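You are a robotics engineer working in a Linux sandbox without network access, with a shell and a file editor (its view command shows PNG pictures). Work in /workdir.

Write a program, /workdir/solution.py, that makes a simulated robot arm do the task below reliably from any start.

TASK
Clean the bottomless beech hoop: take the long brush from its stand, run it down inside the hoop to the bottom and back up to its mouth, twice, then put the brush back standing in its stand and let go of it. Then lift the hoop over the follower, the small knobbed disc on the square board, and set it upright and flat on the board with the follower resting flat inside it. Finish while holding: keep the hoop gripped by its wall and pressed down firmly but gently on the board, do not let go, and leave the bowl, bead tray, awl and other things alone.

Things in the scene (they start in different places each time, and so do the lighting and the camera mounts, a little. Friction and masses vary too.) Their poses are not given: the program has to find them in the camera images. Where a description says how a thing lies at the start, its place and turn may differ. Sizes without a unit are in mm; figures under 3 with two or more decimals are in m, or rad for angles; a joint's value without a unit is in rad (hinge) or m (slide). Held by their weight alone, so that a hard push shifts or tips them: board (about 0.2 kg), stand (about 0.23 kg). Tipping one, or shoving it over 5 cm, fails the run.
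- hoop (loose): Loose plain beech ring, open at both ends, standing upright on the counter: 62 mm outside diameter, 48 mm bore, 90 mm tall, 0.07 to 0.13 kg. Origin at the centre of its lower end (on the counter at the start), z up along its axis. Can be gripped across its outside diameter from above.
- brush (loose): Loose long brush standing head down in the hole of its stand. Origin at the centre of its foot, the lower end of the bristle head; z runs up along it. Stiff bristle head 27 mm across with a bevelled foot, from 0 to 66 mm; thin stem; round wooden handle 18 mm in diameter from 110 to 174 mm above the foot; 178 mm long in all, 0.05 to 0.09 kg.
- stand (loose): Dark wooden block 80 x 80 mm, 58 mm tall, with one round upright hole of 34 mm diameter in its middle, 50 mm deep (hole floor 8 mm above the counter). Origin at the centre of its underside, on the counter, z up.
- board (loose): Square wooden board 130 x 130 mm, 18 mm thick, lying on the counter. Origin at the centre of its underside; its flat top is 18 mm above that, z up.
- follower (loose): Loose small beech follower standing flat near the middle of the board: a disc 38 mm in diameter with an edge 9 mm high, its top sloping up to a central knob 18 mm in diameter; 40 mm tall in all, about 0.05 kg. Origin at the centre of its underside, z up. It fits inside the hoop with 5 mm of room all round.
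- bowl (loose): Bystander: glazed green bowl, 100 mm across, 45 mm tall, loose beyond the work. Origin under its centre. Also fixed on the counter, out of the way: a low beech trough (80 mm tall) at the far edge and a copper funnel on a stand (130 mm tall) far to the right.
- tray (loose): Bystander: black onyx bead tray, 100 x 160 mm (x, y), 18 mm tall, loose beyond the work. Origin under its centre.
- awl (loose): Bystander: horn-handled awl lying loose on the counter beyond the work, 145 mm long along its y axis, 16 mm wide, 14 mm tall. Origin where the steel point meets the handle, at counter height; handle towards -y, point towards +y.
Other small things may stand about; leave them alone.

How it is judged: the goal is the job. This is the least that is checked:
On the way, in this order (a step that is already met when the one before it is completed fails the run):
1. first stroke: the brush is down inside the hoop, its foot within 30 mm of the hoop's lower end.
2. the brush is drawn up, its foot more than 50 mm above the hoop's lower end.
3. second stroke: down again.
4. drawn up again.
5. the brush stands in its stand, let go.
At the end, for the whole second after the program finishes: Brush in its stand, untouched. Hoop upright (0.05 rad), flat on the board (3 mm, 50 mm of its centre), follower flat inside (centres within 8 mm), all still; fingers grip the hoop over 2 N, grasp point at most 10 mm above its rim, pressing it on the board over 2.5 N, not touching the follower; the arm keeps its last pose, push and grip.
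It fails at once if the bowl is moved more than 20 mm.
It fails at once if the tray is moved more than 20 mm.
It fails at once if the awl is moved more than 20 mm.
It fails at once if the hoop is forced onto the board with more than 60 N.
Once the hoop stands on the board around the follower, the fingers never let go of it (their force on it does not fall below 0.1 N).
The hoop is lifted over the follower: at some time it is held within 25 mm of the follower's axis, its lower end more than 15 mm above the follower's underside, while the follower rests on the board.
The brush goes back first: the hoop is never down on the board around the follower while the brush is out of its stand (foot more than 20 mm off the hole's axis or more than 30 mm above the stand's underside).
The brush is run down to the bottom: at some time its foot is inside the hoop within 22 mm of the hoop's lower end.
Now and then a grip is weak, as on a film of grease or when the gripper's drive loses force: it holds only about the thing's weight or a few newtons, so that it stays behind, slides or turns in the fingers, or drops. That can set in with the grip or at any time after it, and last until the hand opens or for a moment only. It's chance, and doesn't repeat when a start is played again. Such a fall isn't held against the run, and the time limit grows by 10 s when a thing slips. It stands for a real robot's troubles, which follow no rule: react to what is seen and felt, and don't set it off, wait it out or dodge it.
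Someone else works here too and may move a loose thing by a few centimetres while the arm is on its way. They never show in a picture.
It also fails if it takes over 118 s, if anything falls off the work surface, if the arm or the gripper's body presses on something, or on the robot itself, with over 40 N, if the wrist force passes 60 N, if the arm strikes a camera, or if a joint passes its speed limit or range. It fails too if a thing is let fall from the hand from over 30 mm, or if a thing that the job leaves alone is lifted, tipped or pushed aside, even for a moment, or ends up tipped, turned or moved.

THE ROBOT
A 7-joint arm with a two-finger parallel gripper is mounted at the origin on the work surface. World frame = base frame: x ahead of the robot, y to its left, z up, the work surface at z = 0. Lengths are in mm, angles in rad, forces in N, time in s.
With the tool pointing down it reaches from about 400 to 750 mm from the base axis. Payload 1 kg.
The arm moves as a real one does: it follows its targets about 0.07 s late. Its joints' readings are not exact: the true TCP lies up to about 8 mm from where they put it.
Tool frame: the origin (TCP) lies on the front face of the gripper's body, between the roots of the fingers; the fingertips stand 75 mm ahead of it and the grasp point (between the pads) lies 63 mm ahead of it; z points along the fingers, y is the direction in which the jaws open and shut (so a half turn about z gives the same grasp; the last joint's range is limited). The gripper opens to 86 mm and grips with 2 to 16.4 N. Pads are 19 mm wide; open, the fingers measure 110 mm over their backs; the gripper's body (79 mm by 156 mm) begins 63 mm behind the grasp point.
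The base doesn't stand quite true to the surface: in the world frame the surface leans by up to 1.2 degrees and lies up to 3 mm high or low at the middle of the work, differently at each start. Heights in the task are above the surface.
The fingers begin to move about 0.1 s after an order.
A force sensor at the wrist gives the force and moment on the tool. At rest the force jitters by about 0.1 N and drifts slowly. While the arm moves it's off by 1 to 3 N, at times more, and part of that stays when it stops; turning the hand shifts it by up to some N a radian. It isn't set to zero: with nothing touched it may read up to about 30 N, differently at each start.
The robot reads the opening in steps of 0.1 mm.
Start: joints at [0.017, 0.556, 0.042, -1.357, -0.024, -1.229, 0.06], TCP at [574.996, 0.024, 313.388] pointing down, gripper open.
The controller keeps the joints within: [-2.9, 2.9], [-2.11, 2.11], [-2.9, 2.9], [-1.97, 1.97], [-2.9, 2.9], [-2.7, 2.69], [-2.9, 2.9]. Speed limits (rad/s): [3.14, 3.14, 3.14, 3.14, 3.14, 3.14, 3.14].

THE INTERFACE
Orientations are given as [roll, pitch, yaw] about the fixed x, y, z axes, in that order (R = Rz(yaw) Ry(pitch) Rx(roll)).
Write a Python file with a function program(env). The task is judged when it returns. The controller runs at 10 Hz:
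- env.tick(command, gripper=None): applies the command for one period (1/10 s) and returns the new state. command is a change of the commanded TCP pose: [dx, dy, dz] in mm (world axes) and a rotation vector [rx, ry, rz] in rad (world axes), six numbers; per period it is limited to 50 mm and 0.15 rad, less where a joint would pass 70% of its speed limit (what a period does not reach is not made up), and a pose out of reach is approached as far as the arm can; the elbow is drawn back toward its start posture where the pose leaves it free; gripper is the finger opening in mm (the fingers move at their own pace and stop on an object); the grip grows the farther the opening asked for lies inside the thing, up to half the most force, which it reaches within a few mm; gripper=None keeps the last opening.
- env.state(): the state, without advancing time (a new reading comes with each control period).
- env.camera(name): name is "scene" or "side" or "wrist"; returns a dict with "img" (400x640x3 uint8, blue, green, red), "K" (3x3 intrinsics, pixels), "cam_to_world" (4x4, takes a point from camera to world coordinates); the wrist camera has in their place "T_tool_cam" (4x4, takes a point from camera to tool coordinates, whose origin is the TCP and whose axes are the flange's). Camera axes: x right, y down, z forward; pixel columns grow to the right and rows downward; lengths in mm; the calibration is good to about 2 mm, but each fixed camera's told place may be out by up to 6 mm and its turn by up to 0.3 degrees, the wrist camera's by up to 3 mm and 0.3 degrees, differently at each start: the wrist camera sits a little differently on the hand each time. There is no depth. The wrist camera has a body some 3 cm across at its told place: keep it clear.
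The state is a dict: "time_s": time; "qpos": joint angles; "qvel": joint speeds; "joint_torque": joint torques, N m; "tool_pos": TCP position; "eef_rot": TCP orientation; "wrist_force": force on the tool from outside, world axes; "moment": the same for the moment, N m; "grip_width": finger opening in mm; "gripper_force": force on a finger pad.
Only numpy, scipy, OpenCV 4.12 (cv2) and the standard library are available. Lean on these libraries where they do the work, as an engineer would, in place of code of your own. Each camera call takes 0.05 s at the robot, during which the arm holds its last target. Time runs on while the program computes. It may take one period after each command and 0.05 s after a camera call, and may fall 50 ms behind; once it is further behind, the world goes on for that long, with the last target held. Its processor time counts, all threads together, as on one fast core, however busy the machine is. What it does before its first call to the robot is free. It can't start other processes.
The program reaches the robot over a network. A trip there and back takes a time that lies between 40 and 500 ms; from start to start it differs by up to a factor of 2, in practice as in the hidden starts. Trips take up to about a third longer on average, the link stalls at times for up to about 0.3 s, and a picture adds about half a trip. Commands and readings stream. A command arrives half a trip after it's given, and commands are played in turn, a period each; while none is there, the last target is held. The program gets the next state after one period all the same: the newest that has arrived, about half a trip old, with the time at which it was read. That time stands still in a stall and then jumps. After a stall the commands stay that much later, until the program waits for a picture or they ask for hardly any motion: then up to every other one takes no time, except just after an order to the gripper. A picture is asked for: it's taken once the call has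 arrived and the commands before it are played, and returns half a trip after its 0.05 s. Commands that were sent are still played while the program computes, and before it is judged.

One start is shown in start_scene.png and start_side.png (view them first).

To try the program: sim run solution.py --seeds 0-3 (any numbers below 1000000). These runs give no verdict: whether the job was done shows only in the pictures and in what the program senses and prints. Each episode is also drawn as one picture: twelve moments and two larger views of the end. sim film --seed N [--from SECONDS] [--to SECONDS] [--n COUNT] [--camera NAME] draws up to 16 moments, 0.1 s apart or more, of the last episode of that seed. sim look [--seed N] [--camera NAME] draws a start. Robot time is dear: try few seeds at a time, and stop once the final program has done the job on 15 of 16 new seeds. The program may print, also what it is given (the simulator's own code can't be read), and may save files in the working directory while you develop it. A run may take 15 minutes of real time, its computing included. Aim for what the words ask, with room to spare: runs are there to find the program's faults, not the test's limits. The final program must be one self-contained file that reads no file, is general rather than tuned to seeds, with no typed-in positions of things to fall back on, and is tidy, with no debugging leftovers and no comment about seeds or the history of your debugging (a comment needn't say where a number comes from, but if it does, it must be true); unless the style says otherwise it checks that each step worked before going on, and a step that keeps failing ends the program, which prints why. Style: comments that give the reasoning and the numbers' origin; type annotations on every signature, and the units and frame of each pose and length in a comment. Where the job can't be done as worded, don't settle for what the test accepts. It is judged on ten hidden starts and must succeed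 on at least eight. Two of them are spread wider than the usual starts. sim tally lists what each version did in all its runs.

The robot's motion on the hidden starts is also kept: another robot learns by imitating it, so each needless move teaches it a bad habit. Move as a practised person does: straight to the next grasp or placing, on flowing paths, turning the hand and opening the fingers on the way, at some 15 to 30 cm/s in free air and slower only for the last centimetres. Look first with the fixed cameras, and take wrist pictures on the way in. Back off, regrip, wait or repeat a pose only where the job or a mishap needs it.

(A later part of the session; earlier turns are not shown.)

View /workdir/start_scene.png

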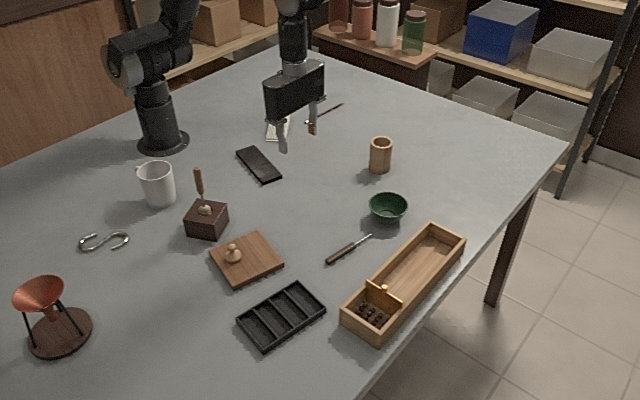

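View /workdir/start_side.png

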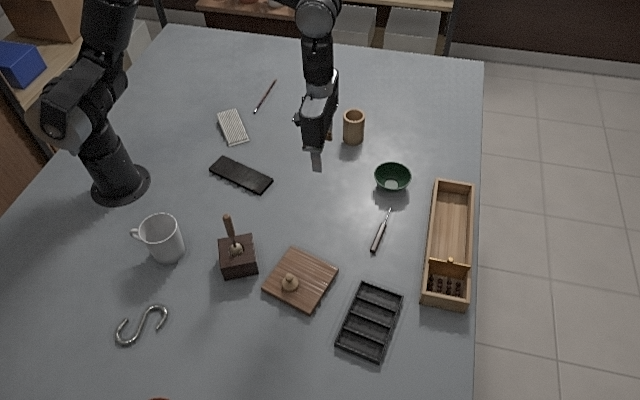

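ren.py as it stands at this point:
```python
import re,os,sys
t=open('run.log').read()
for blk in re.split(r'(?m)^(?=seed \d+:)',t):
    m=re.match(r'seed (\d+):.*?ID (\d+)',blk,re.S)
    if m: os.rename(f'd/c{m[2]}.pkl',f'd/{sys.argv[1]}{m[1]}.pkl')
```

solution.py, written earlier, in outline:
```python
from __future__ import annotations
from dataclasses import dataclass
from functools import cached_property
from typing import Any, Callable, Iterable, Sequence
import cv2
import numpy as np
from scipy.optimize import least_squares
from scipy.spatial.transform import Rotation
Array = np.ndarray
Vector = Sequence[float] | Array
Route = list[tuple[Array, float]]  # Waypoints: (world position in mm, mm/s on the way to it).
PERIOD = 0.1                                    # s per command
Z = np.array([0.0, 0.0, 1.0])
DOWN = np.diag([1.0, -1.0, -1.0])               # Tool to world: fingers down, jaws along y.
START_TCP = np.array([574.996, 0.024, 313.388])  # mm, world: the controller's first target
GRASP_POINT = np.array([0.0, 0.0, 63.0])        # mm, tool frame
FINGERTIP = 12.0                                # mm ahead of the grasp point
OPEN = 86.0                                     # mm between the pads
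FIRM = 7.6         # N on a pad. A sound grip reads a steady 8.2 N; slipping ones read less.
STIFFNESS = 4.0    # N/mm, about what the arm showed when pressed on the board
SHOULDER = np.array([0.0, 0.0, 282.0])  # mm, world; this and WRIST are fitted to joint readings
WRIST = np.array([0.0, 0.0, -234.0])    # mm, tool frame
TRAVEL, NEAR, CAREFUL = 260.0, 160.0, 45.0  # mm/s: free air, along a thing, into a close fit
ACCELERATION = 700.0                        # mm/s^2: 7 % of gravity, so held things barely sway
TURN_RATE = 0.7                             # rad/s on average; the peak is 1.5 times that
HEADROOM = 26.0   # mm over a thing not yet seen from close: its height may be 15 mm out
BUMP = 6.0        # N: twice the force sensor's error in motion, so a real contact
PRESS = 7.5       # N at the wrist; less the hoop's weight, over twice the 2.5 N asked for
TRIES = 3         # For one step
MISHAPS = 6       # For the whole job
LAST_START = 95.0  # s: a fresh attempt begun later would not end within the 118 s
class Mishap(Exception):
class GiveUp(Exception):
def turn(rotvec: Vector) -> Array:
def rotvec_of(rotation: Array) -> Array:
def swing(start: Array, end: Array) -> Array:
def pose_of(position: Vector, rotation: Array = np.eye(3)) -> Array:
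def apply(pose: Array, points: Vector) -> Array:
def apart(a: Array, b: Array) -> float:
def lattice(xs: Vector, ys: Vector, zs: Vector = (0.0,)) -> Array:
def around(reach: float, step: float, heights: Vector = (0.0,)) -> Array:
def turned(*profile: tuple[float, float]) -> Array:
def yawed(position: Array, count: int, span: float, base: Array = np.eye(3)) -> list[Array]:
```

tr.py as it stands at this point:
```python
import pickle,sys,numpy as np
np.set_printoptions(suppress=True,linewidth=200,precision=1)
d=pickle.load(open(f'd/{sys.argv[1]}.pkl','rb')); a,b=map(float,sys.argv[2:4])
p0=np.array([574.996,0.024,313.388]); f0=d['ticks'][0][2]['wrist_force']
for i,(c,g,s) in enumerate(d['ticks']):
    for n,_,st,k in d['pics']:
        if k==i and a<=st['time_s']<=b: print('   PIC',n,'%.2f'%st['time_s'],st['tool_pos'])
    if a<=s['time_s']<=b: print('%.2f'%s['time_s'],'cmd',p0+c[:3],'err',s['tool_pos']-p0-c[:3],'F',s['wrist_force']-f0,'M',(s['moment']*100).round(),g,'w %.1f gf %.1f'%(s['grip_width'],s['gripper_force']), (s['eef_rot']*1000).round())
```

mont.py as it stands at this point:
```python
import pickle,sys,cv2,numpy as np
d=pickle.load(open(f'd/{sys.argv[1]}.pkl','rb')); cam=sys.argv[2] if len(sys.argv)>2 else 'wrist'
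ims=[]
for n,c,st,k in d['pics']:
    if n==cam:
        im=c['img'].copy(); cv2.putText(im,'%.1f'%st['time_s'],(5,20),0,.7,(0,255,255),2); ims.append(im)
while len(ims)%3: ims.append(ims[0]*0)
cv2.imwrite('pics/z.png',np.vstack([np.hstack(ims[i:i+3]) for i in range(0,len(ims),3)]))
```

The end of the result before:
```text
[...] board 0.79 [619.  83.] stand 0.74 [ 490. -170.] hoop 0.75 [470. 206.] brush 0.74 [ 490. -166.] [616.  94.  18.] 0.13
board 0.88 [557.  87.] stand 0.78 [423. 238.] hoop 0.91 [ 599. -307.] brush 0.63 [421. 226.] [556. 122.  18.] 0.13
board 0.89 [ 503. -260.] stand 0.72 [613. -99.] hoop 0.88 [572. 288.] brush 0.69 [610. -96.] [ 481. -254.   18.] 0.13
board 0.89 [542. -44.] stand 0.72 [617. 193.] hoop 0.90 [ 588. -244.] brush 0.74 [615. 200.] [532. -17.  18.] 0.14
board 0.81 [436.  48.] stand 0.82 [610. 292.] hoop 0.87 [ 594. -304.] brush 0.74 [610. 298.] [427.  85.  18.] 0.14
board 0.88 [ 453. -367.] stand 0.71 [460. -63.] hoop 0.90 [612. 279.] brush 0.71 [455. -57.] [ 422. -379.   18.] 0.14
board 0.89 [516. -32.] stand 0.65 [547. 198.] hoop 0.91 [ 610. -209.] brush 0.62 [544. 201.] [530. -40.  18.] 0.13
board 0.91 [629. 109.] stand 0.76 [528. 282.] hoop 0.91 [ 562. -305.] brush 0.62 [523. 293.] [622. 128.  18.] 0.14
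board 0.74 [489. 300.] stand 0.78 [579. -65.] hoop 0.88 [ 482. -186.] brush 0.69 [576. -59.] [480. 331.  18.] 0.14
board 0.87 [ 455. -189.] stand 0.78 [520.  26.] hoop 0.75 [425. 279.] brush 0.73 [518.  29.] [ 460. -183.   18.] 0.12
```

```bash
cd /workdir; cat > hook.py <<'E'

np.set_printoptions(suppress=True,precision=1,linewidth=200)
_program=program; _refine=refine; _find=find; _LOG=[None]; _look=Arm.look
def look(self,cam):
    v=_look(self,cam); v.idx=len(_LOG[0].pics)-1; v.tool=self.tool; v.err=self.tool[:3,3]-self.target[:3,3]; return v
Arm.look=look
def refine(t,g,v,*a):
    r=_refine(t,g,v,*a); L=np.linalg.inv(v.tool)@r[1]
    _LOG[0].notes.append((v.idx,t.name if t is not BRUSH_TOP else 'top',r[1]))
    if VERBOSE: print('  %.1f %-8s q%.2f'%(_LOG[0].state()['time_s'],t.name,r[0]),r[1][:3,3],(r[1][:2,2]*1000).round(),'tool',L[:3,3],(L[:2,2]*1000).round(),'err',v.err)
    return r
def find(t,*a):
    r=_find(t,*a)
    if VERBOSE and _LOG[0].state()['time_s']>2: print('  find',t.name,'%.2f'%r[0],r[1][:3,3],r[1][:3,2])
    return r
VERBOSE=True
def program(env):
    env=_LOG[0]=Log(env)
    try:
        _program(env)
        for _ in range(10): env.tick(np.zeros(6))
        env.camera('side'); env.camera('scene')
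    finally: env.save()
E
cat > go.sh <<'E'
#!/bin/bash
# go.sh tag seeds [extra]
cat solution.py log.py hook.py $3 > dev.py; sim run dev.py --seeds $2 > run.log; grep -v "drawn, pic\|printed:\|  ID " run.log; python3 ren.py $1; cat run.log >> all.log
E
chmod +x go.sh; ./go.sh b 0-3
```

```text
seed 0: ran (32.32 s, 0.52 s of it while the program computed)
  peaks (forces smoothed over 0.04 s; joint_speed as a share of its limit): {'wrist_N': 6.55, 'joint_speed': 0.17}
      3.3 stand    q0.89 [521.3 313.3   0.7] [ 8. -1.] tool [  4.4   9.  286.5] [9. 1.] err [ 0.2 -0.9  0.2]
      3.3 brush    q0.66 [519.8 314.3   8.6] [ 16. -16.] tool [  2.9   8.1 278.6] [16. 17.] err [ 0.2 -0.9  0.2]
      9.1 brush    q0.88 [ 561.  -310.5  114.7] [ 0. -7.] tool [ -2.3  -0.5 196.8] [1. 6.] err [-0.   0.9  0.5]
      9.1 hoop     q0.90 [ 567.6 -303.8   -6.8] [  2. -15.] tool [  4.2  -7.2 318.3] [ 2. 14.] err [-0.   0.9  0.5]
      16.0 brush    q0.86 [522.3 313.5  84.9] [ -1. -19.] tool [ -2.1  -1.2 197.1] [-2. 10.] err [ 0.  -0.5  0.4]
      16.1 stand    q0.98 [517.4 312.    1. ] [ 11. -14.] tool [ -6.9   1.  281. ] [11.  5.] err [ 0.  -0.5  0.4]
      22.1 hoop     q0.92 [ 565.6 -305.9   -5.1] [ 11. -23.] tool [ -1.8   2.6 189.3] [10.  8.] err [-0.1 -0.1  0. ]
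      25.9 hoop     q0.83 [589.8 -85.9  73.3] [ 13. -17.] tool [ -0.3   0.3 129.7] [ 1. -5.] err [-0.  -0.6  0.4]
      26.0 board    q0.98 [624.8 -15.3  -5.9] [  5. -20.] tool [ 35.6 -68.6 210. ] [-7. -2.] err [-0.  -0.6  0.4]
      26.0 follower q0.81 [632.3 -35.9  11.5] [ 12. -21.] tool [ 42.8 -48.4 192. ] [ 1. -1.] err [-0.  -0.6  0.4]
      28.9 hoop     q0.68 [633.2 -35.8  15.3] [ 12. -14.] tool [ -0.4   0.7 129.5] [  5. -14.] err [0.7 0.6 2. ]
    Done: the hoop stands round the follower, pressed with 7.3 N.
seed 1: ran (25.65 s, 0.51 s of it while the program computed)
  peaks (forces smoothed over 0.04 s; joint_speed as a share of its limit): {'wrist_N': 7.33, 'joint_speed': 0.19}
      1.8 stand    q0.66 [618.7 -15.2  -3.4] [ 3. -0.] tool [ -2.9 -13.1 290.7] [ 4. -0.] err [0.1 0.3 0.4]
      1.8 brush    q0.84 [618.1 -15.2   4.5] [30. -7.] tool [ -3.5 -13.1 282.8] [31.  7.] err [0.1 0.3 0.4]
      6.0 brush    q0.82 [ 589.4 -290.7  111.7] [10. 12.] tool [ -5.1  -1.1 199.7] [ 10. -13.] err [0.4 1.1 0.5]
      6.0 hoop     q0.94 [ 593.  -277.9   -4.2] [ 26. -11.] tool [ -1.6 -13.9 315.7] [27. 10.] err [0.4 1.1 0.5]
      11.5 brush    q0.82 [619.5 -16.   82.1] [ 25. -11.] tool [ -5.2  -1.3 199.6] [ 12. -12.] err [ 0.2 -0.9  1.4]
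      11.5 stand    q0.84 [615.  -15.3  -6. ] [ 33. -10.] tool [ -8.5   0.1 287.8] [ 19. -13.] err [ 0.2 -0.9  1.4]
      15.8 hoop     q0.94 [ 591.3 -280.3   -4.8] [29. -9.] tool [ -1.    3.4 191.7] [ 3. -2.] err [0.3 0.5 0.1]
      20.1 hoop     q0.88 [560.1 183.3  74.2] [29. -7.] tool [  0.2  -3.2 129.1] [ 1. -1.] err [-0.3 -1.1  1. ]
      20.2 board    q0.99 [588.7 252.6  -8.4] [27. -8.] tool [ 31.  -71.9 211.4] [-1. -0.] err [-0.3 -1.1  1. ]
      20.2 follower q0.81 [586.2 250.4   9.5] [29. -6.] tool [ 28.  -69.8 193.5] [ 0. -2.] err [-0.3 -1.1  1. ]
      22.7 hoop     q0.75 [586.8 252.1  12.9] [32. -8.] tool [ -0.2  -3.  129.1] [ 7. -4.] err [0.6 1.7 2. ]
    Done: the hoop stands round the follower, pressed with 8.1 N.
seed 2: ran (27.09 s, 0.49 s of it while the program computed)
  peaks (forces smoothed over 0.04 s; joint_speed as a share of its limit): {'wrist_N': 10.74, 'joint_speed': 0.2}
      3.1 stand    q0.74 [516.9 370.   -4.1] [ 7. 17.] tool [ -4.2   2.9 291.4] [  8. -16.] err [ 0.3 -1.1  0.3]
      3.1 brush    q0.77 [518.  371.8   3.9] [  7. -17.] tool [ -3.1   1.1 283.4] [ 8. 18.] err [ 0.3 -1.1  0.3]
      7.6 brush    q0.86 [471.8  24.8 117. ] [-4. -3.] tool [ -1.   -0.6 194.8] [-2.  2.] err [0.2 1.1 0.8]
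      7.6 hoop     q0.91 [465.2  27.1  -4.5] [  6. -13.] tool [ -7.8  -2.8 316.3] [ 7. 12.] err [0.2 1.1 0.8]
      13.4 brush    q0.91 [517.2 371.2  77.7] [ -4. -19.] tool [ -1.4  -1.  197.4] [-12.   8.] err [-0.  -0.6  0.4]
      13.4 stand    q0.73 [515.2 368.1  -3.1] [10. -0.] tool [ -2.8   2.9 278.3] [  2. -11.] err [-0.  -0.6  0.4]
      17.9 hoop     q0.92 [464.6  25.8  -4.8] [ 10. -14.] tool [ -0.7   2.3 191.4] [4. 1.] err [0.2 0.5 0.2]
      21.5 hoop     q0.68 [ 575.9 -200.1   66.1] [ 12. -22.] tool [ -0.4  -1.4 130. ] [1. 7.] err [-0.3  1.6  0.1]
      21.5 board    q0.80 [ 583.4 -265.6  -14.7] [10. -9.] tool [  7.9  65.4 209.7] [-0. -6.] err [-0.3  1.6  0.1]
      21.5 follower q0.87 [ 610.7 -262.6    3.3] [  2. -16.] tool [ 35.   62.1 191.5] [-9.  1.] err [-0.3  1.6  0.1]
      24.0 hoop     q0.67 [ 611.3 -263.8    8. ] [ 15. -11.] tool [ -0.6  -1.5 129.7] [7. 8.] err [ 0.7 -0.8  2.4]
    Done: the hoop stands round the follower, pressed with 9.5 N.
seed 3: ran (61.53 s, 0.72 s of it while the program computed)
  peaks (forces smoothed over 0.04 s; joint_speed as a share of its limit): {'wrist_N': 12.19, 'joint_speed': 0.2}; upsets: ['hoop was moved 25 mm at 2.8 s']
      2.2 stand    q0.71 [483.3  46.8  -8.1] [-3. -1.] tool [ -8.2 -14.  295.8] [-2.  1.] err [ 0.1 -0.2  0.6]
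      2.2 brush    q0.74 [484.3  47.8  -0.1] [-10. -13.] tool [ -7.2 -15.  287.7] [-9. 13.] err [ 0.1 -0.2  0.6]
      6.4 brush    q0.85 [ 555.1 -187.5  116. ] [-22.  -1.] tool [  1.2  -0.8 195.5] [-22.   0.] err [-0.2  0.6  0.5]
      6.5 hoop     q0.98 [ 539.  -154.8   -7.5] [-10. -15.] tool [-14.9 -33.5 318.9] [-10.  15.] err [-0.2  0.6  0.5]
      11.9 brush    q0.87 [483.6  46.7  75.9] [-15. -18.] tool [  1.2  -1.2 196.2] [-25.   4.] err [ 0.3 -0.3  0.7]
      12.0 stand    q0.84 [483.1  46.   -8.5] [-6. -5.] tool [  1.5   0.7 280.6] [-16.  -9.] err [ 0.3 -0.3  0.7]
      16.1 hoop     q0.90 [ 537.5 -157.2   -7.8] [ -6. -15.] tool [ -1.7   3.4 191.1] [ 4. -0.] err [-0.1  0.3 -0.1]
      20.4 hoop     q0.76 [534.3 296.8  72.9] [-19. -12.] tool [  1.3  -1.1 128.4] [-13.  -2.] err [ 0.5 -1.6  0.3]
      20.4 board    q0.95 [529.  326.   -9.8] [ -5. -15.] tool [ -4.5 -29.1 211.5] [2. 1.] err [ 0.5 -1.6  0.3]
      20.4 follower q0.77 [561.8 358.    8.8] [-20. -10.] tool [ 28.3 -61.4 193.6] [-13.  -4.] err [ 0.5 -1.6  0.3]
    36.8 s: the hoop is not down round the follower
      38.2 hoop     q0.76 [529.4 300.7  67.2] [ -5. -13.] tool [  1.3  -1.  128.1] [-11.  -5.] err [-0.3  0.7  0.2]
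      38.2 board    q0.90 [528.6 325.9 -11.7] [ -3. -15.] tool [  1.1 -24.8 207.5] [-10.  -3.] err [-0.3  0.7  0.2]
      38.2 follower q0.74 [559.2 358.2   6.8] [-19.  -8.] tool [ 31.6 -57.4 189.3] [-25. -10.] err [-0.3  0.7  0.2]
    54.6 s: the hoop is not down round the follower
      56.0 hoop     q0.72 [526.8 301.1  65.2] [ -6. -12.] tool [  1.3  -0.7 128. ] [-11.  -8.] err [-0.4  1.   0.3]
      56.0 board    q0.96 [528.4 325.6  -9.6] [ -9. -14.] tool [  3.4 -23.7 203.3] [-14.  -6.] err [-0.4  1.   0.3]
      56.0 follower q0.77 [555.8 357.2   9. ] [-16. -11.] tool [ 30.7 -55.7 185.2] [-22. -10.] err [-0.4  1.   0.3]
      58.4 hoop     q0.66 [556.3 358.1  14.1] [ -3. -14.] tool [  0.9  -0.7 127.7] [ -6. -10.] err [0.6 0.8 2.8]
    Done: the hoop stands round the follower, pressed with 8.3 N.
4 run
```

```bash
cd /workdir; python3 tr.py b3 21 26.5 | cut -c1-130; cat > ov.py <<'E'
import pickle,sys
from solution import *
d=pickle.load(open(f'd/{sys.argv[1]}.pkl','rb')); T={'top':BRUSH_TOP,**{t.name:t for t in(HOOP,STAND,BOARD,FOLLOWER,BRUSH)}}
a,b=(map(float,sys.argv[2:4]) if len(sys.argv)>2 else (0,999))
ims=[]
for i,(n,c,st,k) in enumerate(d['pics']):
    if not a<=st['time_s']<=b or (n!='wrist' and i<len(d['pics'])-2 and len(sys.argv)<5): continue
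    im=cv2.convertScaleAbs(c['img'],alpha=1.25)
    if n=='wrist':
        tool=pose_of(st['tool_pos'],Rotation.from_euler('xyz',st['eef_rot']).as_matrix()); v=View(c['img'],c['K'],tool@c['T_tool_cam'])
        for j,name,P in d['notes']:
            if j==i:
                for q in v.project(apply(P,outline(T[name],P,v,90)[0])): cv2.circle(im,tuple(np.round(q*8).astype(int)),7,(0,255,0),-1,cv2.LINE_AA,3)
    cv2.putText(im,'%.1f'%st['time_s'],(5,20),0,.7,(0,255,255),2); ims.append(im)
while len(ims)%3: ims.append(ims[0]*0)
cv2.imwrite('pics/z.png',np.vstack([np.hstack(ims[i:i+3]) for i in range(0,len(ims),3)]))
E
python3 ov.py b0
```

View /workdir/pics/z.png

```text
21.02 cmd [558.6 351.  184.2] err [-11.5 -22.6  10.9] F [-1.1  0.5 -1.8] M [ -2. -10.   1.] None w 60.4 gf 8.2 [-3126.    -3.     
21.12 cmd [560.3 354.1 173.7] err [ -7.5 -13.1  17.9] F [ 0.4  0.9 -0.7] M [ 0. -9.  1.] None w 60.4 gf 8.2 [-3125.    -2.     1.]
21.20 cmd [560.8 354.7 162.8] err [-4.3 -6.3 24.8] F [ 1.9  1.3 -0.7] M [  6. -16.   1.] None w 60.4 gf 8.2 [-3124.    -2.     2.]
21.31 cmd [560.9 354.7 155.2] err [-2.2 -1.1 23.4] F [-0.1  0.6 -1.7] M [  2. -10.   1.] None w 60.4 gf 8.2 [-3126.     2.     2.]
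21.43 cmd [561.1 354.7 150.3] err [-0.5  0.1 15.6] F [-0.9  0.9 -1.2] M [ -2. -11.   1.] None w 60.4 gf 8.2 [-3126.     3.     0.]
21.52 cmd [561.2 354.7 146.1] err [ 1.   1.8 12.6] F [ 0.2  0.1 -0.9] M [  1. -15.   1.] None w 60.4 gf 8.2 [-3123.    -0.     1.]
21.62 cmd [561.3 354.7 142.3] err [-0.   2.1 10.5] F [-0.1  0.1 -1. ] M [-2. -9.  1.] None w 60.4 gf 8.2 [-3123.     3.     2.]
21.73 cmd [561.3 354.6 139.8] err [-0.4  2.1  8.5] F [ 0.5 -0.1  0.2] M [ -2. -12.   1.] None w 60.4 gf 8.2 [-3124.     3.     3.]
21.82 cmd [561.3 354.6 139.1] err [-0.6  2.3  5.5] F [ 0.2 -0.2 -0.4] M [  1. -10.   1.] None w 60.4 gf 8.2 [-3123.     4.     3.]
21.93 cmd [561.3 354.6 139.1] err [-0.   1.9  3. ] F [0.5 1.2 2.4] M [  5. -10.   0.] None w 60.4 gf 8.2 [-3123.     3.     2.]
22.02 cmd [561.3 354.6 139.1] err [0.3 1.8 3. ] F [-2.1  0.7  6.6] M [-2. 27. -1.] None w 60.4 gf 8.2 [-3122.     3.     2.]
22.12 cmd [561.3 354.6 139.1] err [0.3 1.8 2.9] F [-2.2  0.5  7.3] M [-1. 30. -2.] None w 60.4 gf 8.2 [-3122.     3.     1.]
22.23 cmd [561.3 354.6 139.1] err [0.3 1.8 2.9] F [-2.3  0.6  7.6] M [-3. 31. -2.] None w 60.4 gf 8.2 [-3122.     3.     1.]
22.32 cmd [561.3 354.6 139.1] err [0.3 1.8 2.9] F [-2.4  0.8  8. ] M [-2. 33. -1.] None w 60.4 gf 8.2 [-3122.     3.     1.]
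22.43 cmd [561.3 354.6 139.6] err [0.3 1.8 2.4] F [-2.5  0.7  8.1] M [-3. 35. -2.] None w 60.4 gf 8.2 [-3122.     3.     1.]
22.52 cmd [561.3 354.6 140.1] err [0.3 1.8 1.9] F [-2.4  0.6  8.3] M [-3. 36. -2.] None w 60.4 gf 8.2 [-3122.     3.     1.]
22.60 cmd [561.3 354.6 140.2] err [0.3 1.8 1.8] F [-2.6  0.6  8.6] M [-4. 36. -2.] None w 60.4 gf 8.2 [-3122.     4.     1.]
22.72 cmd [561.3 354.6 140.3] err [0.3 1.8 1.8] F [-2.6  0.6  8.7] M [-5. 38. -2.] None w 60.4 gf 8.2 [-3122.     4.     1.]
22.80 cmd [561.3 354.6 140.3] err [0.3 1.8 1.7] F [-2.6  0.5  8.8] M [-7. 39. -2.] None w 60.4 gf 8.2 [-3122.     4.     1.]
22.92 cmd [561.3 354.6 140.4] err [0.3 1.8 1.7] F [-2.8  0.6  9. ] M [-6. 40. -2.] None w 60.4 gf 8.2 [-3122.     4.     1.]
23.01 cmd [561.3 354.6 140.4] err [0.4 1.8 1.6] F [-2.7  0.4  9. ] M [-8. 42. -2.] None w 60.4 gf 8.2 [-3122.     4.     1.]
23.12 cmd [561.3 354.6 140.5] err [0.4 1.8 1.5] F [-2.9  0.4  9.3] M [-8. 44. -2.] None w 60.4 gf 8.2 [-3122.     4.     1.]
23.20 cmd [561.3 354.6 140.6] err [0.4 1.8 1.5] F [-2.8  0.4  9.1] M [-9. 44. -2.] None w 60.4 gf 8.2 [-3122.     4.     1.]
23.32 cmd [561.3 354.6 140.7] err [0.4 1.8 1.4] F [-2.9  0.4  9.4] M [-10.  46.  -2.] None w 60.4 gf 8.2 [-3122.     4.     1.]
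23.42 cmd [561.3 354.6 140.7] err [0.5 1.8 1.3] F [-2.8  0.4  9.1] M [-9. 43. -2.] None w 60.4 gf 8.2 [-3122.     4.     1.]
23.52 cmd [561.3 354.6 140.8] err [0.5 1.8 1.3] F [-2.7  0.5  9.1] M [-11.  43.  -3.] None w 60.4 gf 8.2 [-3122.     4.     1.]
23.62 cmd [561.3 354.6 140.9] err [0.5 1.8 1.2] F [-2.8  0.5  9.3] M [-11.  44.  -3.] None w 60.4 gf 8.2 [-3122.     4.     1.]
23.73 cmd [561.3 354.6 140.9] err [0.5 1.8 1.1] F [-3.   0.4  9.4] M [-11.  45.  -2.] None w 60.4 gf 8.2 [-3122.     4.     1.]
23.82 cmd [561.3 354.6 141. ] err [0.5 1.9 1. ] F [-3.   0.3  9.5] M [-12.  46.  -3.] None w 60.4 gf 8.2 [-3122.     4.     1.]
23.92 cmd [561.3 354.6 141.1] err [0.6 1.9 1. ] F [-3.1  0.4  9.6] M [-13.  47.  -2.] None w 60.4 gf 8.2 [-3122.     4.     1.]
24.02 cmd [561.3 354.6 141.2] err [0.6 1.9 0.9] F [-3.   0.3  9.6] M [-13.  48.  -2.] None w 60.4 gf 8.2 [-3122.     4.     1.]
24.12 cmd [561.3 354.6 141.2] err [0.5 1.9 0.8] F [-3.1  0.5  9.8] M [-11.  46.  -2.] None w 60.4 gf 8.2 [-3123.     4.     1.]
24.22 cmd [561.3 354.6 141.3] err [0.6 1.9 0.7] F [-3.2  0.3  9.5] M [-12.  46.  -3.] None w 60.4 gf 8.2 [-3123.     4.     1.]
24.31 cmd [561.3 354.6 141.4] err [0.6 1.9 0.6] F [-3.1  0.3  9.5] M [-11.  45.  -2.] None w 60.4 gf 8.2 [-3123.     4.     1.]
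24.41 cmd [561.3 354.6 141.5] err [0.6 1.9 0.6] F [-3.   0.5  9.7] M [-11.  45.  -3.] None w 60.4 gf 8.2 [-3123.     4.     1.]
24.52 cmd [561.3 354.6 141.6] err [0.6 1.9 0.5] F [-3.   0.5  9.7] M [-11.  44.  -3.] None w 60.4 gf 8.2 [-3123.     4.     1.]
24.62 cmd [561.3 354.6 141.7] err [0.6 1.9 0.4] F [-3.   0.4  9.6] M [-10.  44.  -2.] None w 60.4 gf 8.2 [-3123.     4.     1.]
24.73 cmd [561.3 354.6 141.7] err [0.6 1.9 0.3] F [-3.1  0.5  9.6] M [-10.  44.  -2.] None w 60.4 gf 8.2 [-3123.     4.     1.]
24.81 cmd [561.3 354.6 141.8] err [0.6 1.9 0.2] F [-3.   0.5  9.6] M [-10.  44.  -2.] None w 60.4 gf 8.2 [-3123.     4.     1.]
24.93 cmd [561.3 354.6 141.8] err [0.6 1.9 0.2] F [-3.   0.6  9.6] M [-10.  43.  -2.] None w 60.4 gf 8.2 [-3123.     4.     1.]
25.02 cmd [561.3 354.6 141.8] err [0.6 1.9 0.2] F [-2.9  0.6  9.7] M [-8. 43. -2.] None w 60.4 gf 8.2 [-3123.     4.     1.]
25.12 cmd [561.3 354.6 141.8] err [0.6 1.9 0.2] F [-3.   0.6  9.5] M [-9. 43. -2.] None w 60.4 gf 8.2 [-3123.     4.     1.]
25.23 cmd [561.3 354.6 141.8] err [0.6 1.9 0.2] F [-2.9  0.5  9.6] M [-10.  42.  -2.] None w 60.4 gf 8.2 [-3123.     5.     1.]
25.32 cmd [561.3 354.6 141.8] err [0.6 1.9 0.2] F [-3.   0.6  9.8] M [-9. 43. -2.] None w 60.4 gf 8.2 [-3123.     5.     1.]
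25.43 cmd [561.3 354.6 141.8] err [0.6 1.9 0.2] F [-3.1  0.5  9.8] M [-10.  44.  -2.] None w 60.4 gf 8.2 [-3123.     5.     1.]
25.52 cmd [561.3 354.6 141.8] err [0.6 1.9 0.2] F [-3.   0.5  9.9] M [-10.  44.  -2.] None w 60.4 gf 8.2 [-3123.     5.     1.]
25.61 cmd [561.3 354.6 141.8] err [0.6 1.9 0.2] F [-3.1  0.5  9.9] M [-10.  44.  -2.] None w 60.4 gf 8.2 [-3123.     5.     1.]
25.73 cmd [561.3 354.6 141.8] err [0.6 1.9 0.2] F [-3.2  0.5  9.8] M [-11.  45.  -2.] None w 60.4 gf 8.2 [-3123.     5.     1.]
25.82 cmd [561.3 354.6 141.8] err [0.6 1.9 0.2] F [-3.1  0.5  9.9] M [-10.  45.  -2.] None w 60.4 gf 8.2 [-3123.     5.     1.]
25.92 cmd [561.3 354.6 141.8] err [0.6 1.9 0.2] F [-3.1  0.6 10. ] M [-11.  45.  -2.] None w 60.4 gf 8.2 [-3123.     5.     1.]
26.02 cmd [561.3 354.6 141.8] err [0.6 1.9 0.2] F [-3.   0.5  9.9] M [-11.  46.  -2.] None w 60.4 gf 8.2 [-3123.     5.     1.]
26.11 cmd [561.3 354.6 141.8] err [0.6 1.9 0.2] F [-3.2  0.7 10.3] M [-9. 45. -3.] None w 60.4 gf 8.2 [-3123.     5.     1.]
26.21 cmd [561.3 354.6 141.8] err [0.5 1.9 0.2] F [-3.   0.7 10.5] M [-9. 42. -3.] None w 60.4 gf 8.2 [-3123.     5.     1.]
26.32 cmd [561.3 354.6 141.8] err [0.5 1.9 0.2] F [-3.   0.7 10.7] M [-10.  44.  -1.] None w 60.4 gf 8.2 [-3123.     5.     1.]
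26.42 cmd [561.3 354.6 141.8] err [0.5 1.9 0.2] F [-3.   0.7 10.4] M [-9. 44. -2.] None w 60.4 gf 8.2 [-3123.     5.     1.]
```

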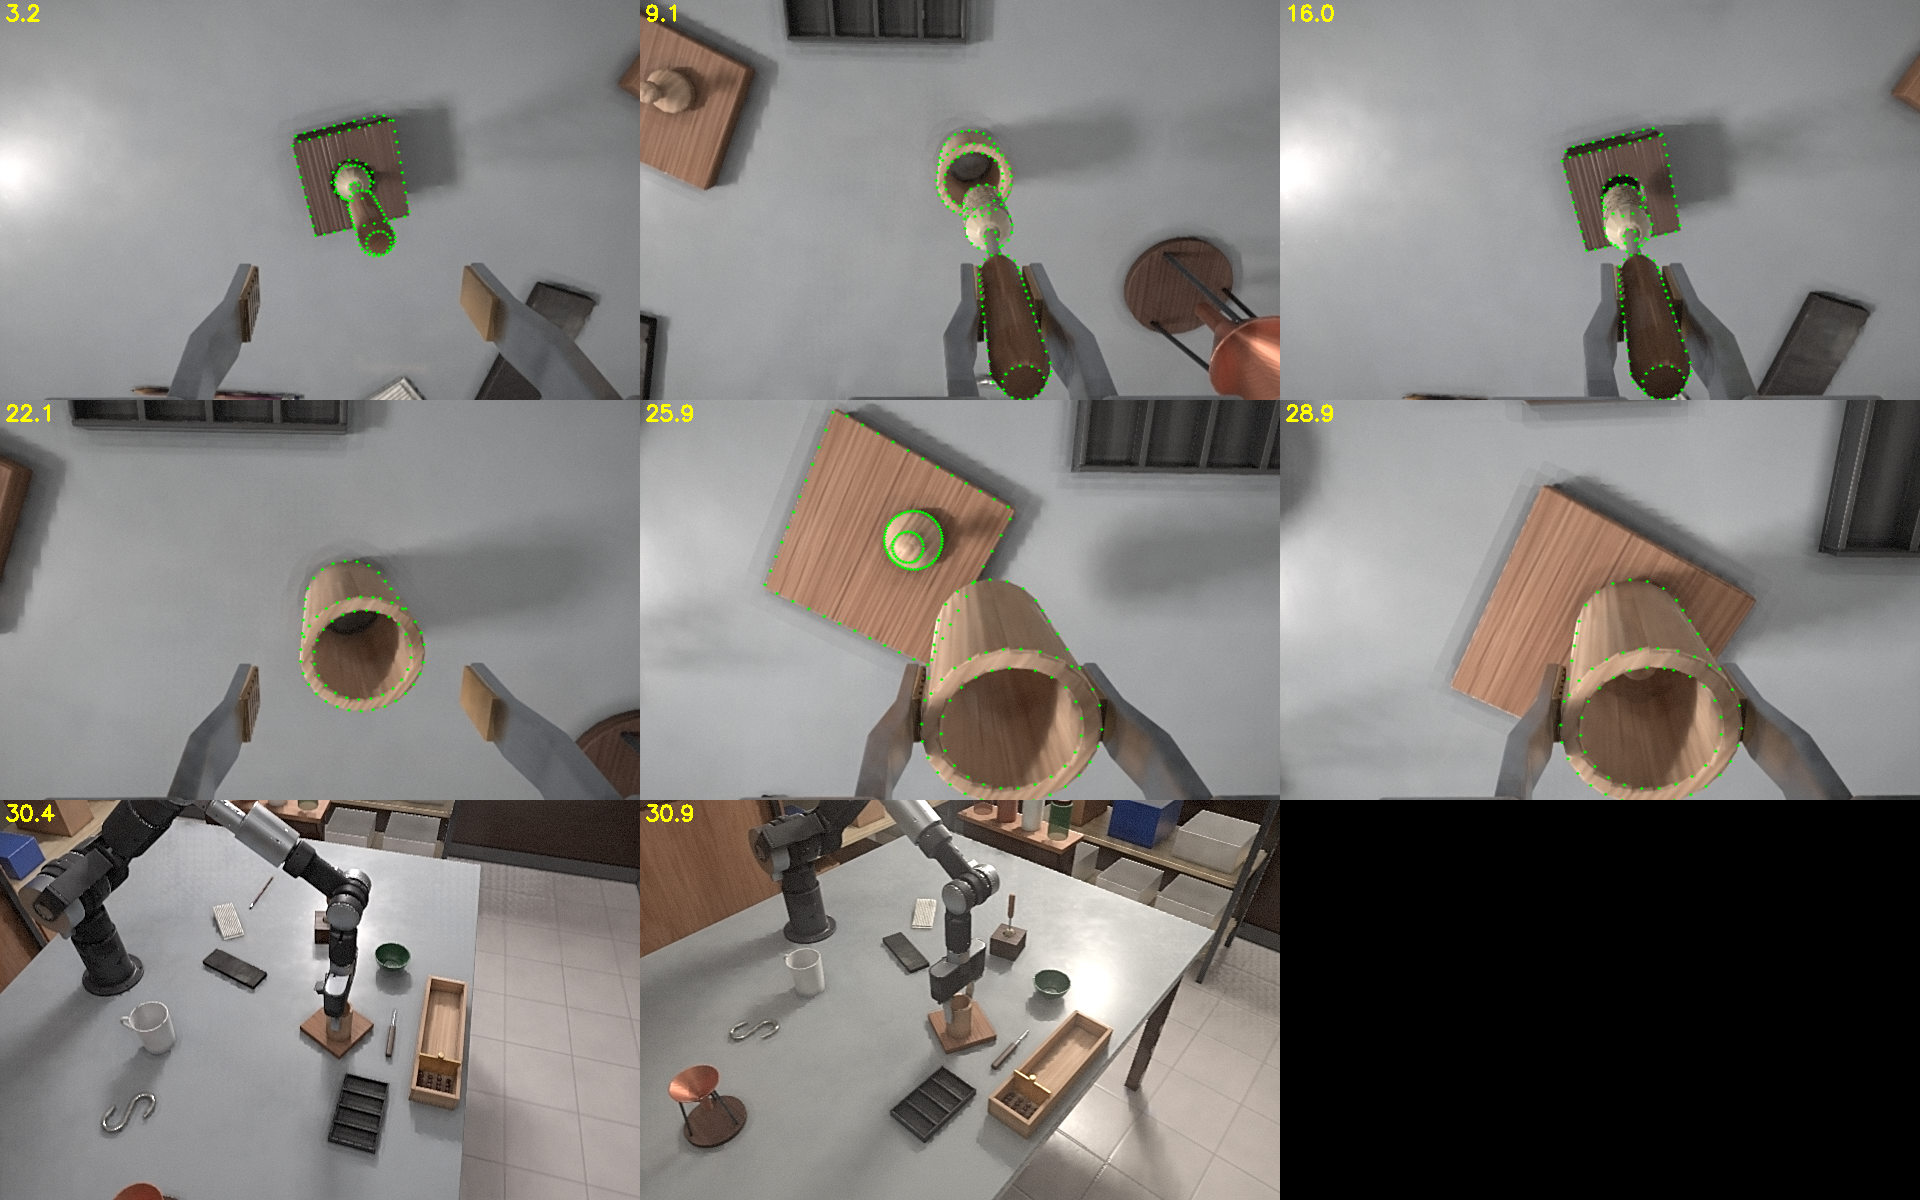

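```bash
cd /workdir; cat > tf.py <<'E'
import pickle,sys
from solution import *
np.set_printoptions(suppress=True,linewidth=200,precision=1)
d=pickle.load(open(f'd/{sys.argv[1]}.pkl','rb')); a,b,L=map(float,sys.argv[2:5]); f0=d['ticks'][0][2]['wrist_force']
for i,(c,g,s) in enumerate(d['ticks']):
    for n,_,st,k in d['pics']:
        if k==i and a<=st['time_s']<=b: print('   PIC',n,'%.2f'%st['time_s'])
    if a<=s['time_s']<=b: print('%.2f'%s['time_s'],'cmdz %.1f'%(313.4+c[2]),'foot',s['tool_pos']+Rotation.from_euler('xyz',s['eef_rot']).apply([0,0,L]),'F',s['wrist_force']-f0,g or '','w %.1f gf %.1f'%(s['grip_width'],s['gripper_force']))
E
python3 tf.py b0 3.2 7 195; python3 tf.py b0 15.5 19 195; python3 tf.py b1 20 23.5 129
```

```text
   PIC wrist 3.23
3.41 cmdz 282.9 foot [517.  322.4  92.1] F [-0.3 -0.3 -0.1]  w 85.5 gf 0.0
3.52 cmdz 274.4 foot [516.9 322.8  92. ] F [-0.1  0.1 -0.2]  w 85.5 gf 0.0
3.61 cmdz 261.5 foot [516.7 323.1  92. ] F [-0.4  0.1 -0.4]  w 85.5 gf 0.0
3.71 cmdz 246.5 foot [518.4 324.3  90.8] F [-0.2 -0.7  0.1]  w 85.5 gf 0.0
3.80 cmdz 231.4 foot [519.7 325.4  86.1] F [ 0.3 -0.4  1.5]  w 85.5 gf 0.0
3.91 cmdz 217.7 foot [519.5 321.9  74.4] F [ 0.5  0.5 -0.2]  w 85.5 gf 0.0
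4.01 cmdz 208.4 foot [521.8 315.3  60. ] F [-0.   0.5 -0. ]  w 85.5 gf 0.0
4.12 cmdz 204.4 foot [521.8 314.1  43. ] F [ 0.5 -1.3  0.3]  w 85.5 gf 0.0
4.21 cmdz 203.6 foot [521.6 314.1  29.4] F [ 0.8 -0.2  0.5]  w 85.5 gf 0.0
4.30 cmdz 203.6 foot [521.9 311.9  17.9] F [ 0.2 -0.7 -0. ] 8 w 85.5 gf 0.0
4.41 cmdz 203.6 foot [521.8 311.4  10.2] F [-1.   0.7 -0.5]  w 85.5 gf 0.0
4.51 cmdz 203.6 foot [522.7 311.1   8.6] F [ 0.1 -0.2 -0.2]  w 85.5 gf 0.0
4.60 cmdz 203.6 foot [523.  311.7   8.9] F [0.2 0.2 0.2]  w 85.5 gf 0.0
4.68 cmdz 203.6 foot [522.3 312.    8.7] F [-0.6 -0.5  0.2]  w 76.9 gf 0.0
4.81 cmdz 203.6 foot [522.3 312.2   8.9] F [-0.3 -0.3  0. ]  w 55.4 gf 0.0
4.91 cmdz 203.6 foot [522.  312.2   8.8] F [ 0.  -0.1 -0.2]  w 37.4 gf 0.0
5.01 cmdz 203.6 foot [522.  312.2   8.9] F [-0.  -0.5 -0.1]  w 19.2 gf 0.0
5.11 cmdz 203.6 foot [521.9 312.2   8.9] F [-0.4 -0.2 -0. ]  w 17.7 gf 8.2
5.21 cmdz 208.7 foot [522.1 312.2   8.9] F [-0.2 -0.4  1.1]  w 17.7 gf 8.2
5.30 cmdz 218.9 foot [522.1 312.1   8.9] F [-0.2 -0.1  1.8]  w 17.7 gf 8.2
5.42 cmdz 236.0 foot [522.1 312.1   8.9] F [-0.3 -0.   2.3]  w 17.7 gf 8.2
5.50 cmdz 257.9 foot [521.5 311.9   8.9] F [-0.3 -0.2  2.1]  w 17.7 gf 8.2
5.61 cmdz 279.4 foot [516.  309.1  10.2] F [ 0.   0.8 -2.4]  w 17.7 gf 8.2
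5.70 cmdz 295.5 foot [516.2 308.   23.2] F [-0.3 -0.9 -0.6]  w 17.7 gf 8.2
5.81 cmdz 305.3 foot [518.5 308.5  46.2] F [ 0.8 -0.5 -0.2]  w 17.7 gf 8.2
5.92 cmdz 309.8 foot [519.2 308.5  70.7] F [ 0.9 -1.   0.6]  w 17.7 gf 8.2
6.00 cmdz 311.0 foot [519.4 309.8  87.5] F [1.3 1.3 1. ]  w 17.7 gf 8.2
6.11 cmdz 311.0 foot [519.6 307.5 102.3] F [ 0.1  0.9 -0.1]  w 17.7 gf 8.2
6.21 cmdz 311.0 foot [520.9 300.8 110.5] F [-1.7 -0.5 -0.5]  w 17.7 gf 8.2
6.32 cmdz 311.0 foot [523.8 288.7 116.5] F [-1.8 -0.8  1.2]  w 17.7 gf 8.2
6.41 cmdz 311.0 foot [523.5 271.1 116. ] F [-0.8  1.  -1.2]  w 17.7 gf 8.2
6.51 cmdz 311.0 foot [525.9 245.  116.3] F [-3.1 -0.9 -1.5]  w 17.7 gf 8.2
6.61 cmdz 311.0 foot [527.9 218.8 116.6] F [-1.1 -0.4 -0.8]  w 17.7 gf 8.2
6.67 cmdz 311.0 foot [528.9 204.  116.7] F [ 1.9 -0.3 -1.1]  w 17.7 gf 8.2
6.81 cmdz 311.0 foot [531.5 167.5 116.9] F [ 0.4 -1.4 -1. ]  w 17.7 gf 8.2
6.90 cmdz 311.0 foot [533.1 144.1 117. ] F [-1.2  0.   1.8]  w 17.7 gf 8.2
7.00 cmdz 311.0 foot [534.9 118.5 117. ] F [-0.2  0.1  0. ]  w 17.7 gf 8.2
15.54 cmdz 281.5 foot [525.3 286.   92.2] F [-0.7 -0.2 -0.9]  w 17.7 gf 8.2
   PIC wrist 16.02
16.19 cmdz 276.9 foot [524.4 312.5  86.7] F [-0.1  0.2 -0.8]  w 17.7 gf 8.2
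16.28 cmdz 269.0 foot [524.5 312.3  86.6] F [-0.4  0.  -0.8]  w 17.7 gf 8.2
16.38 cmdz 260.7 foot [524.4 312.5  86.5] F [-0.6 -0.4 -0.8]  w 17.7 gf 8.2
16.48 cmdz 254.8 foot [526.1 315.1  85.5] F [ 1.   0.4 -0.6]  w 17.7 gf 8.2
16.60 cmdz 250.4 foot [522.9 313.8  76.9] F [-0.6 -0.2 -1.1]  w 17.7 gf 8.2
16.69 cmdz 246.0 foot [521.5 311.4  72. ] F [-1.3  0.5 -0.5]  w 17.7 gf 8.2
16.80 cmdz 240.7 foot [520.9 310.7  64.6] F [ 0.1  0.3 -0.7]  w 17.7 gf 8.2
16.89 cmdz 232.0 foot [519.5 310.2  58.1] F [ 0.8 -0.4 -0.8]  w 17.7 gf 8.2
16.98 cmdz 220.6 foot [520.3 310.3  55. ] F [-0.5 -0.1 -0.6]  w 17.7 gf 8.2
17.07 cmdz 211.4 foot [520.5 310.2  51.2] F [-0.1 -0.8 -0.4]  w 17.7 gf 8.2
17.20 cmdz 207.4 foot [520.8 310.5  43.5] F [ 0.3 -0.6 -0.7]  w 17.7 gf 8.2
17.27 cmdz 206.5 foot [520.7 310.5  36.5] F [ 0.3 -0.4 -0.1]  w 17.7 gf 8.2
17.39 cmdz 206.5 foot [519.6 309.9  22.7] F [-0.1  0.1 -1.5] 86.0 w 17.7 gf 8.2
17.50 cmdz 206.5 foot [518.9 309.6  13.5] F [-0.2  0.4 -1.6]  w 17.7 gf 8.2
17.57 cmdz 206.5 foot [519.3 309.6  11.4] F [-0.5  0.4 -1.8]  w 17.7 gf 8.2
17.69 cmdz 206.5 foot [520.2 310.   11.5] F [-0.6  0.1 -1. ]  w 17.7 gf 8.2
17.79 cmdz 206.5 foot [520.2 309.9  11.6] F [-0.6 -0.  -0.2]  w 26.2 gf 0.0
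17.90 cmdz 211.7 foot [520.1 309.9  11.6] F [-0.4  0.4 -0.3] 86.0 w 44.8 gf 0.0
17.99 cmdz 222.0 foot [519.9 309.9  11.6] F [-0.4  0.3 -0.1]  w 61.3 gf 0.0
18.07 cmdz 238.3 foot [519.9 309.9  11.7] F [-0.2  0.3  0. ]  w 76.4 gf 0.0
18.20 cmdz 256.5 foot [519.4 309.7  11.7] F [-0.1 -0.4 -0.7]  w 84.9 gf 0.0
18.28 cmdz 270.7 foot [515.7 307.6  12.5] F [ 0.3 -0.3 -1.1]  w 85.4 gf 0.0
18.39 cmdz 279.3 foot [516.  307.1  24.4] F [0.  0.7 0.6]  w 85.5 gf 0.0
18.48 cmdz 282.9 foot [518.6 308.1  40.9] F [ 0.3  0.2 -1.1]  w 85.5 gf 0.0
18.58 cmdz 282.9 foot [518.7 307.4  60.6] F [-1.1  1.4  0.7]  w 85.5 gf 0.0
18.69 cmdz 280.6 foot [519.5 302.2  75.7] F [-0.3  1.1  0. ]  w 85.5 gf 0.0
18.77 cmdz 276.8 foot [521.1 294.4  83.6] F [-0.3 -0.   1.5]  w 85.5 gf 0.0
18.88 cmdz 272.3 foot [523.4 278.5  89.4] F [-0.2  2.1  1. ]  w 85.5 gf 0.0
18.95 cmdz 267.7 foot [524.1 263.   89. ] F [-0.   1.9 -0.7]  w 85.5 gf 0.0
   PIC wrist 20.12
20.27 cmdz 201.5 foot [559.8 181.1  73.6] F [-0.   0.2 -1.3]  w 60.9 gf 8.2
20.38 cmdz 200.3 foot [559.9 180.9  73.5] F [-0.2 -0.5 -1.4]  w 60.9 gf 8.2
20.48 cmdz 198.4 foot [562.5 183.4  73.1] F [ 0.9 -1.1 -1.8]  w 60.9 gf 8.2
20.57 cmdz 196.2 foot [564.8 190.6  72. ] F [-0.2 -1.4 -1.3]  w 60.9 gf 8.2
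20.67 cmdz 193.1 foot [569.3 203.3  70. ] F [-0.9 -0.5 -0.6]  w 60.9 gf 8.2
20.77 cmdz 187.0 foot [574.7 219.4  67.2] F [ 0.2  0.2 -1.2]  w 60.9 gf 8.2
20.86 cmdz 176.9 foot [578.9 230.9  64.7] F [-0.3 -1.  -1. ]  w 60.9 gf 8.2
20.97 cmdz 165.5 foot [581.8 240.4  60.2] F [-0.8 -0.6 -1. ]  w 60.9 gf 8.2
21.07 cmdz 157.2 foot [584.6 245.2  51.6] F [-1.1 -0.9 -0.2]  w 60.9 gf 8.2
21.17 cmdz 152.1 foot [586.1 247.8  41.3] F [-0.4  0.  -2.8]  w 60.9 gf 8.2
21.25 cmdz 147.7 foot [588.6 248.8  34.1] F [ 0.  -0.4 -2.1]  w 60.9 gf 8.2
21.38 cmdz 143.8 foot [586.6 248.4  24.7] F [-0.6 -1.2 -1.8]  w 60.9 gf 8.2
21.47 cmdz 141.2 foot [586.7 248.9  21. ] F [ 0.2 -0.4 -0.9]  w 60.9 gf 8.2
21.57 cmdz 140.5 foot [586.3 249.3  16.6] F [-0.5 -0.6 -1. ]  w 60.9 gf 8.2
21.68 cmdz 140.5 foot [585.8 249.3  13.1] F [0.1 0.6 3.2]  w 60.9 gf 8.2
21.77 cmdz 140.1 foot [586.5 249.5  13.1] F [-0.7  0.6  2.8]  w 60.9 gf 8.2
21.88 cmdz 140.0 foot [586.6 249.4  13.1] F [-0.7  0.8  3.8]  w 60.9 gf 8.2
21.97 cmdz 139.9 foot [586.9 249.2  13. ] F [-1.2  1.3  5.3]  w 60.9 gf 8.2
22.07 cmdz 139.9 foot [587.  249.1  13. ] F [-1.3  1.4  6.6]  w 60.9 gf 8.2
22.18 cmdz 139.9 foot [587.  249.1  13. ] F [-1.5  1.6  6.6]  w 60.9 gf 8.2
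22.27 cmdz 139.9 foot [587.  249.1  13. ] F [-1.3  1.4  6.9]  w 60.9 gf 8.2
22.38 cmdz 139.9 foot [587.  249.1  13. ] F [-1.5  1.3  6.8]  w 60.9 gf 8.2
   PIC wrist 22.68
22.77 cmdz 139.9 foot [587.  249.1  13. ] F [-1.4  1.7  6.8]  w 60.9 gf 8.2
22.87 cmdz 139.9 foot [587.  249.1  13. ] F [-1.5  1.6  6.8]  w 60.9 gf 8.2
22.97 cmdz 139.9 foot [587.  249.1  13. ] F [-1.5  1.7  6.8]  w 60.9 gf 8.2
23.06 cmdz 139.9 foot [587.  249.1  13. ] F [-1.6  1.7  6.9]  w 60.9 gf 8.2
23.18 cmdz 139.9 foot [587.  249.1  13. ] F [-1.5  1.7  6.9]  w 60.9 gf 8.2
23.27 cmdz 139.9 foot [587.  249.1  13. ] F [-1.6  1.6  6.9]  w 60.9 gf 8.2
23.38 cmdz 139.9 foot [587.  249.1  13. ] F [-1.5  1.6  7. ]  w 60.9 gf 8.2
23.47 cmdz 139.9 foot [587.  249.1  13. ] F [-1.5  1.6  7. ]  w 60.9 gf 8.2
```

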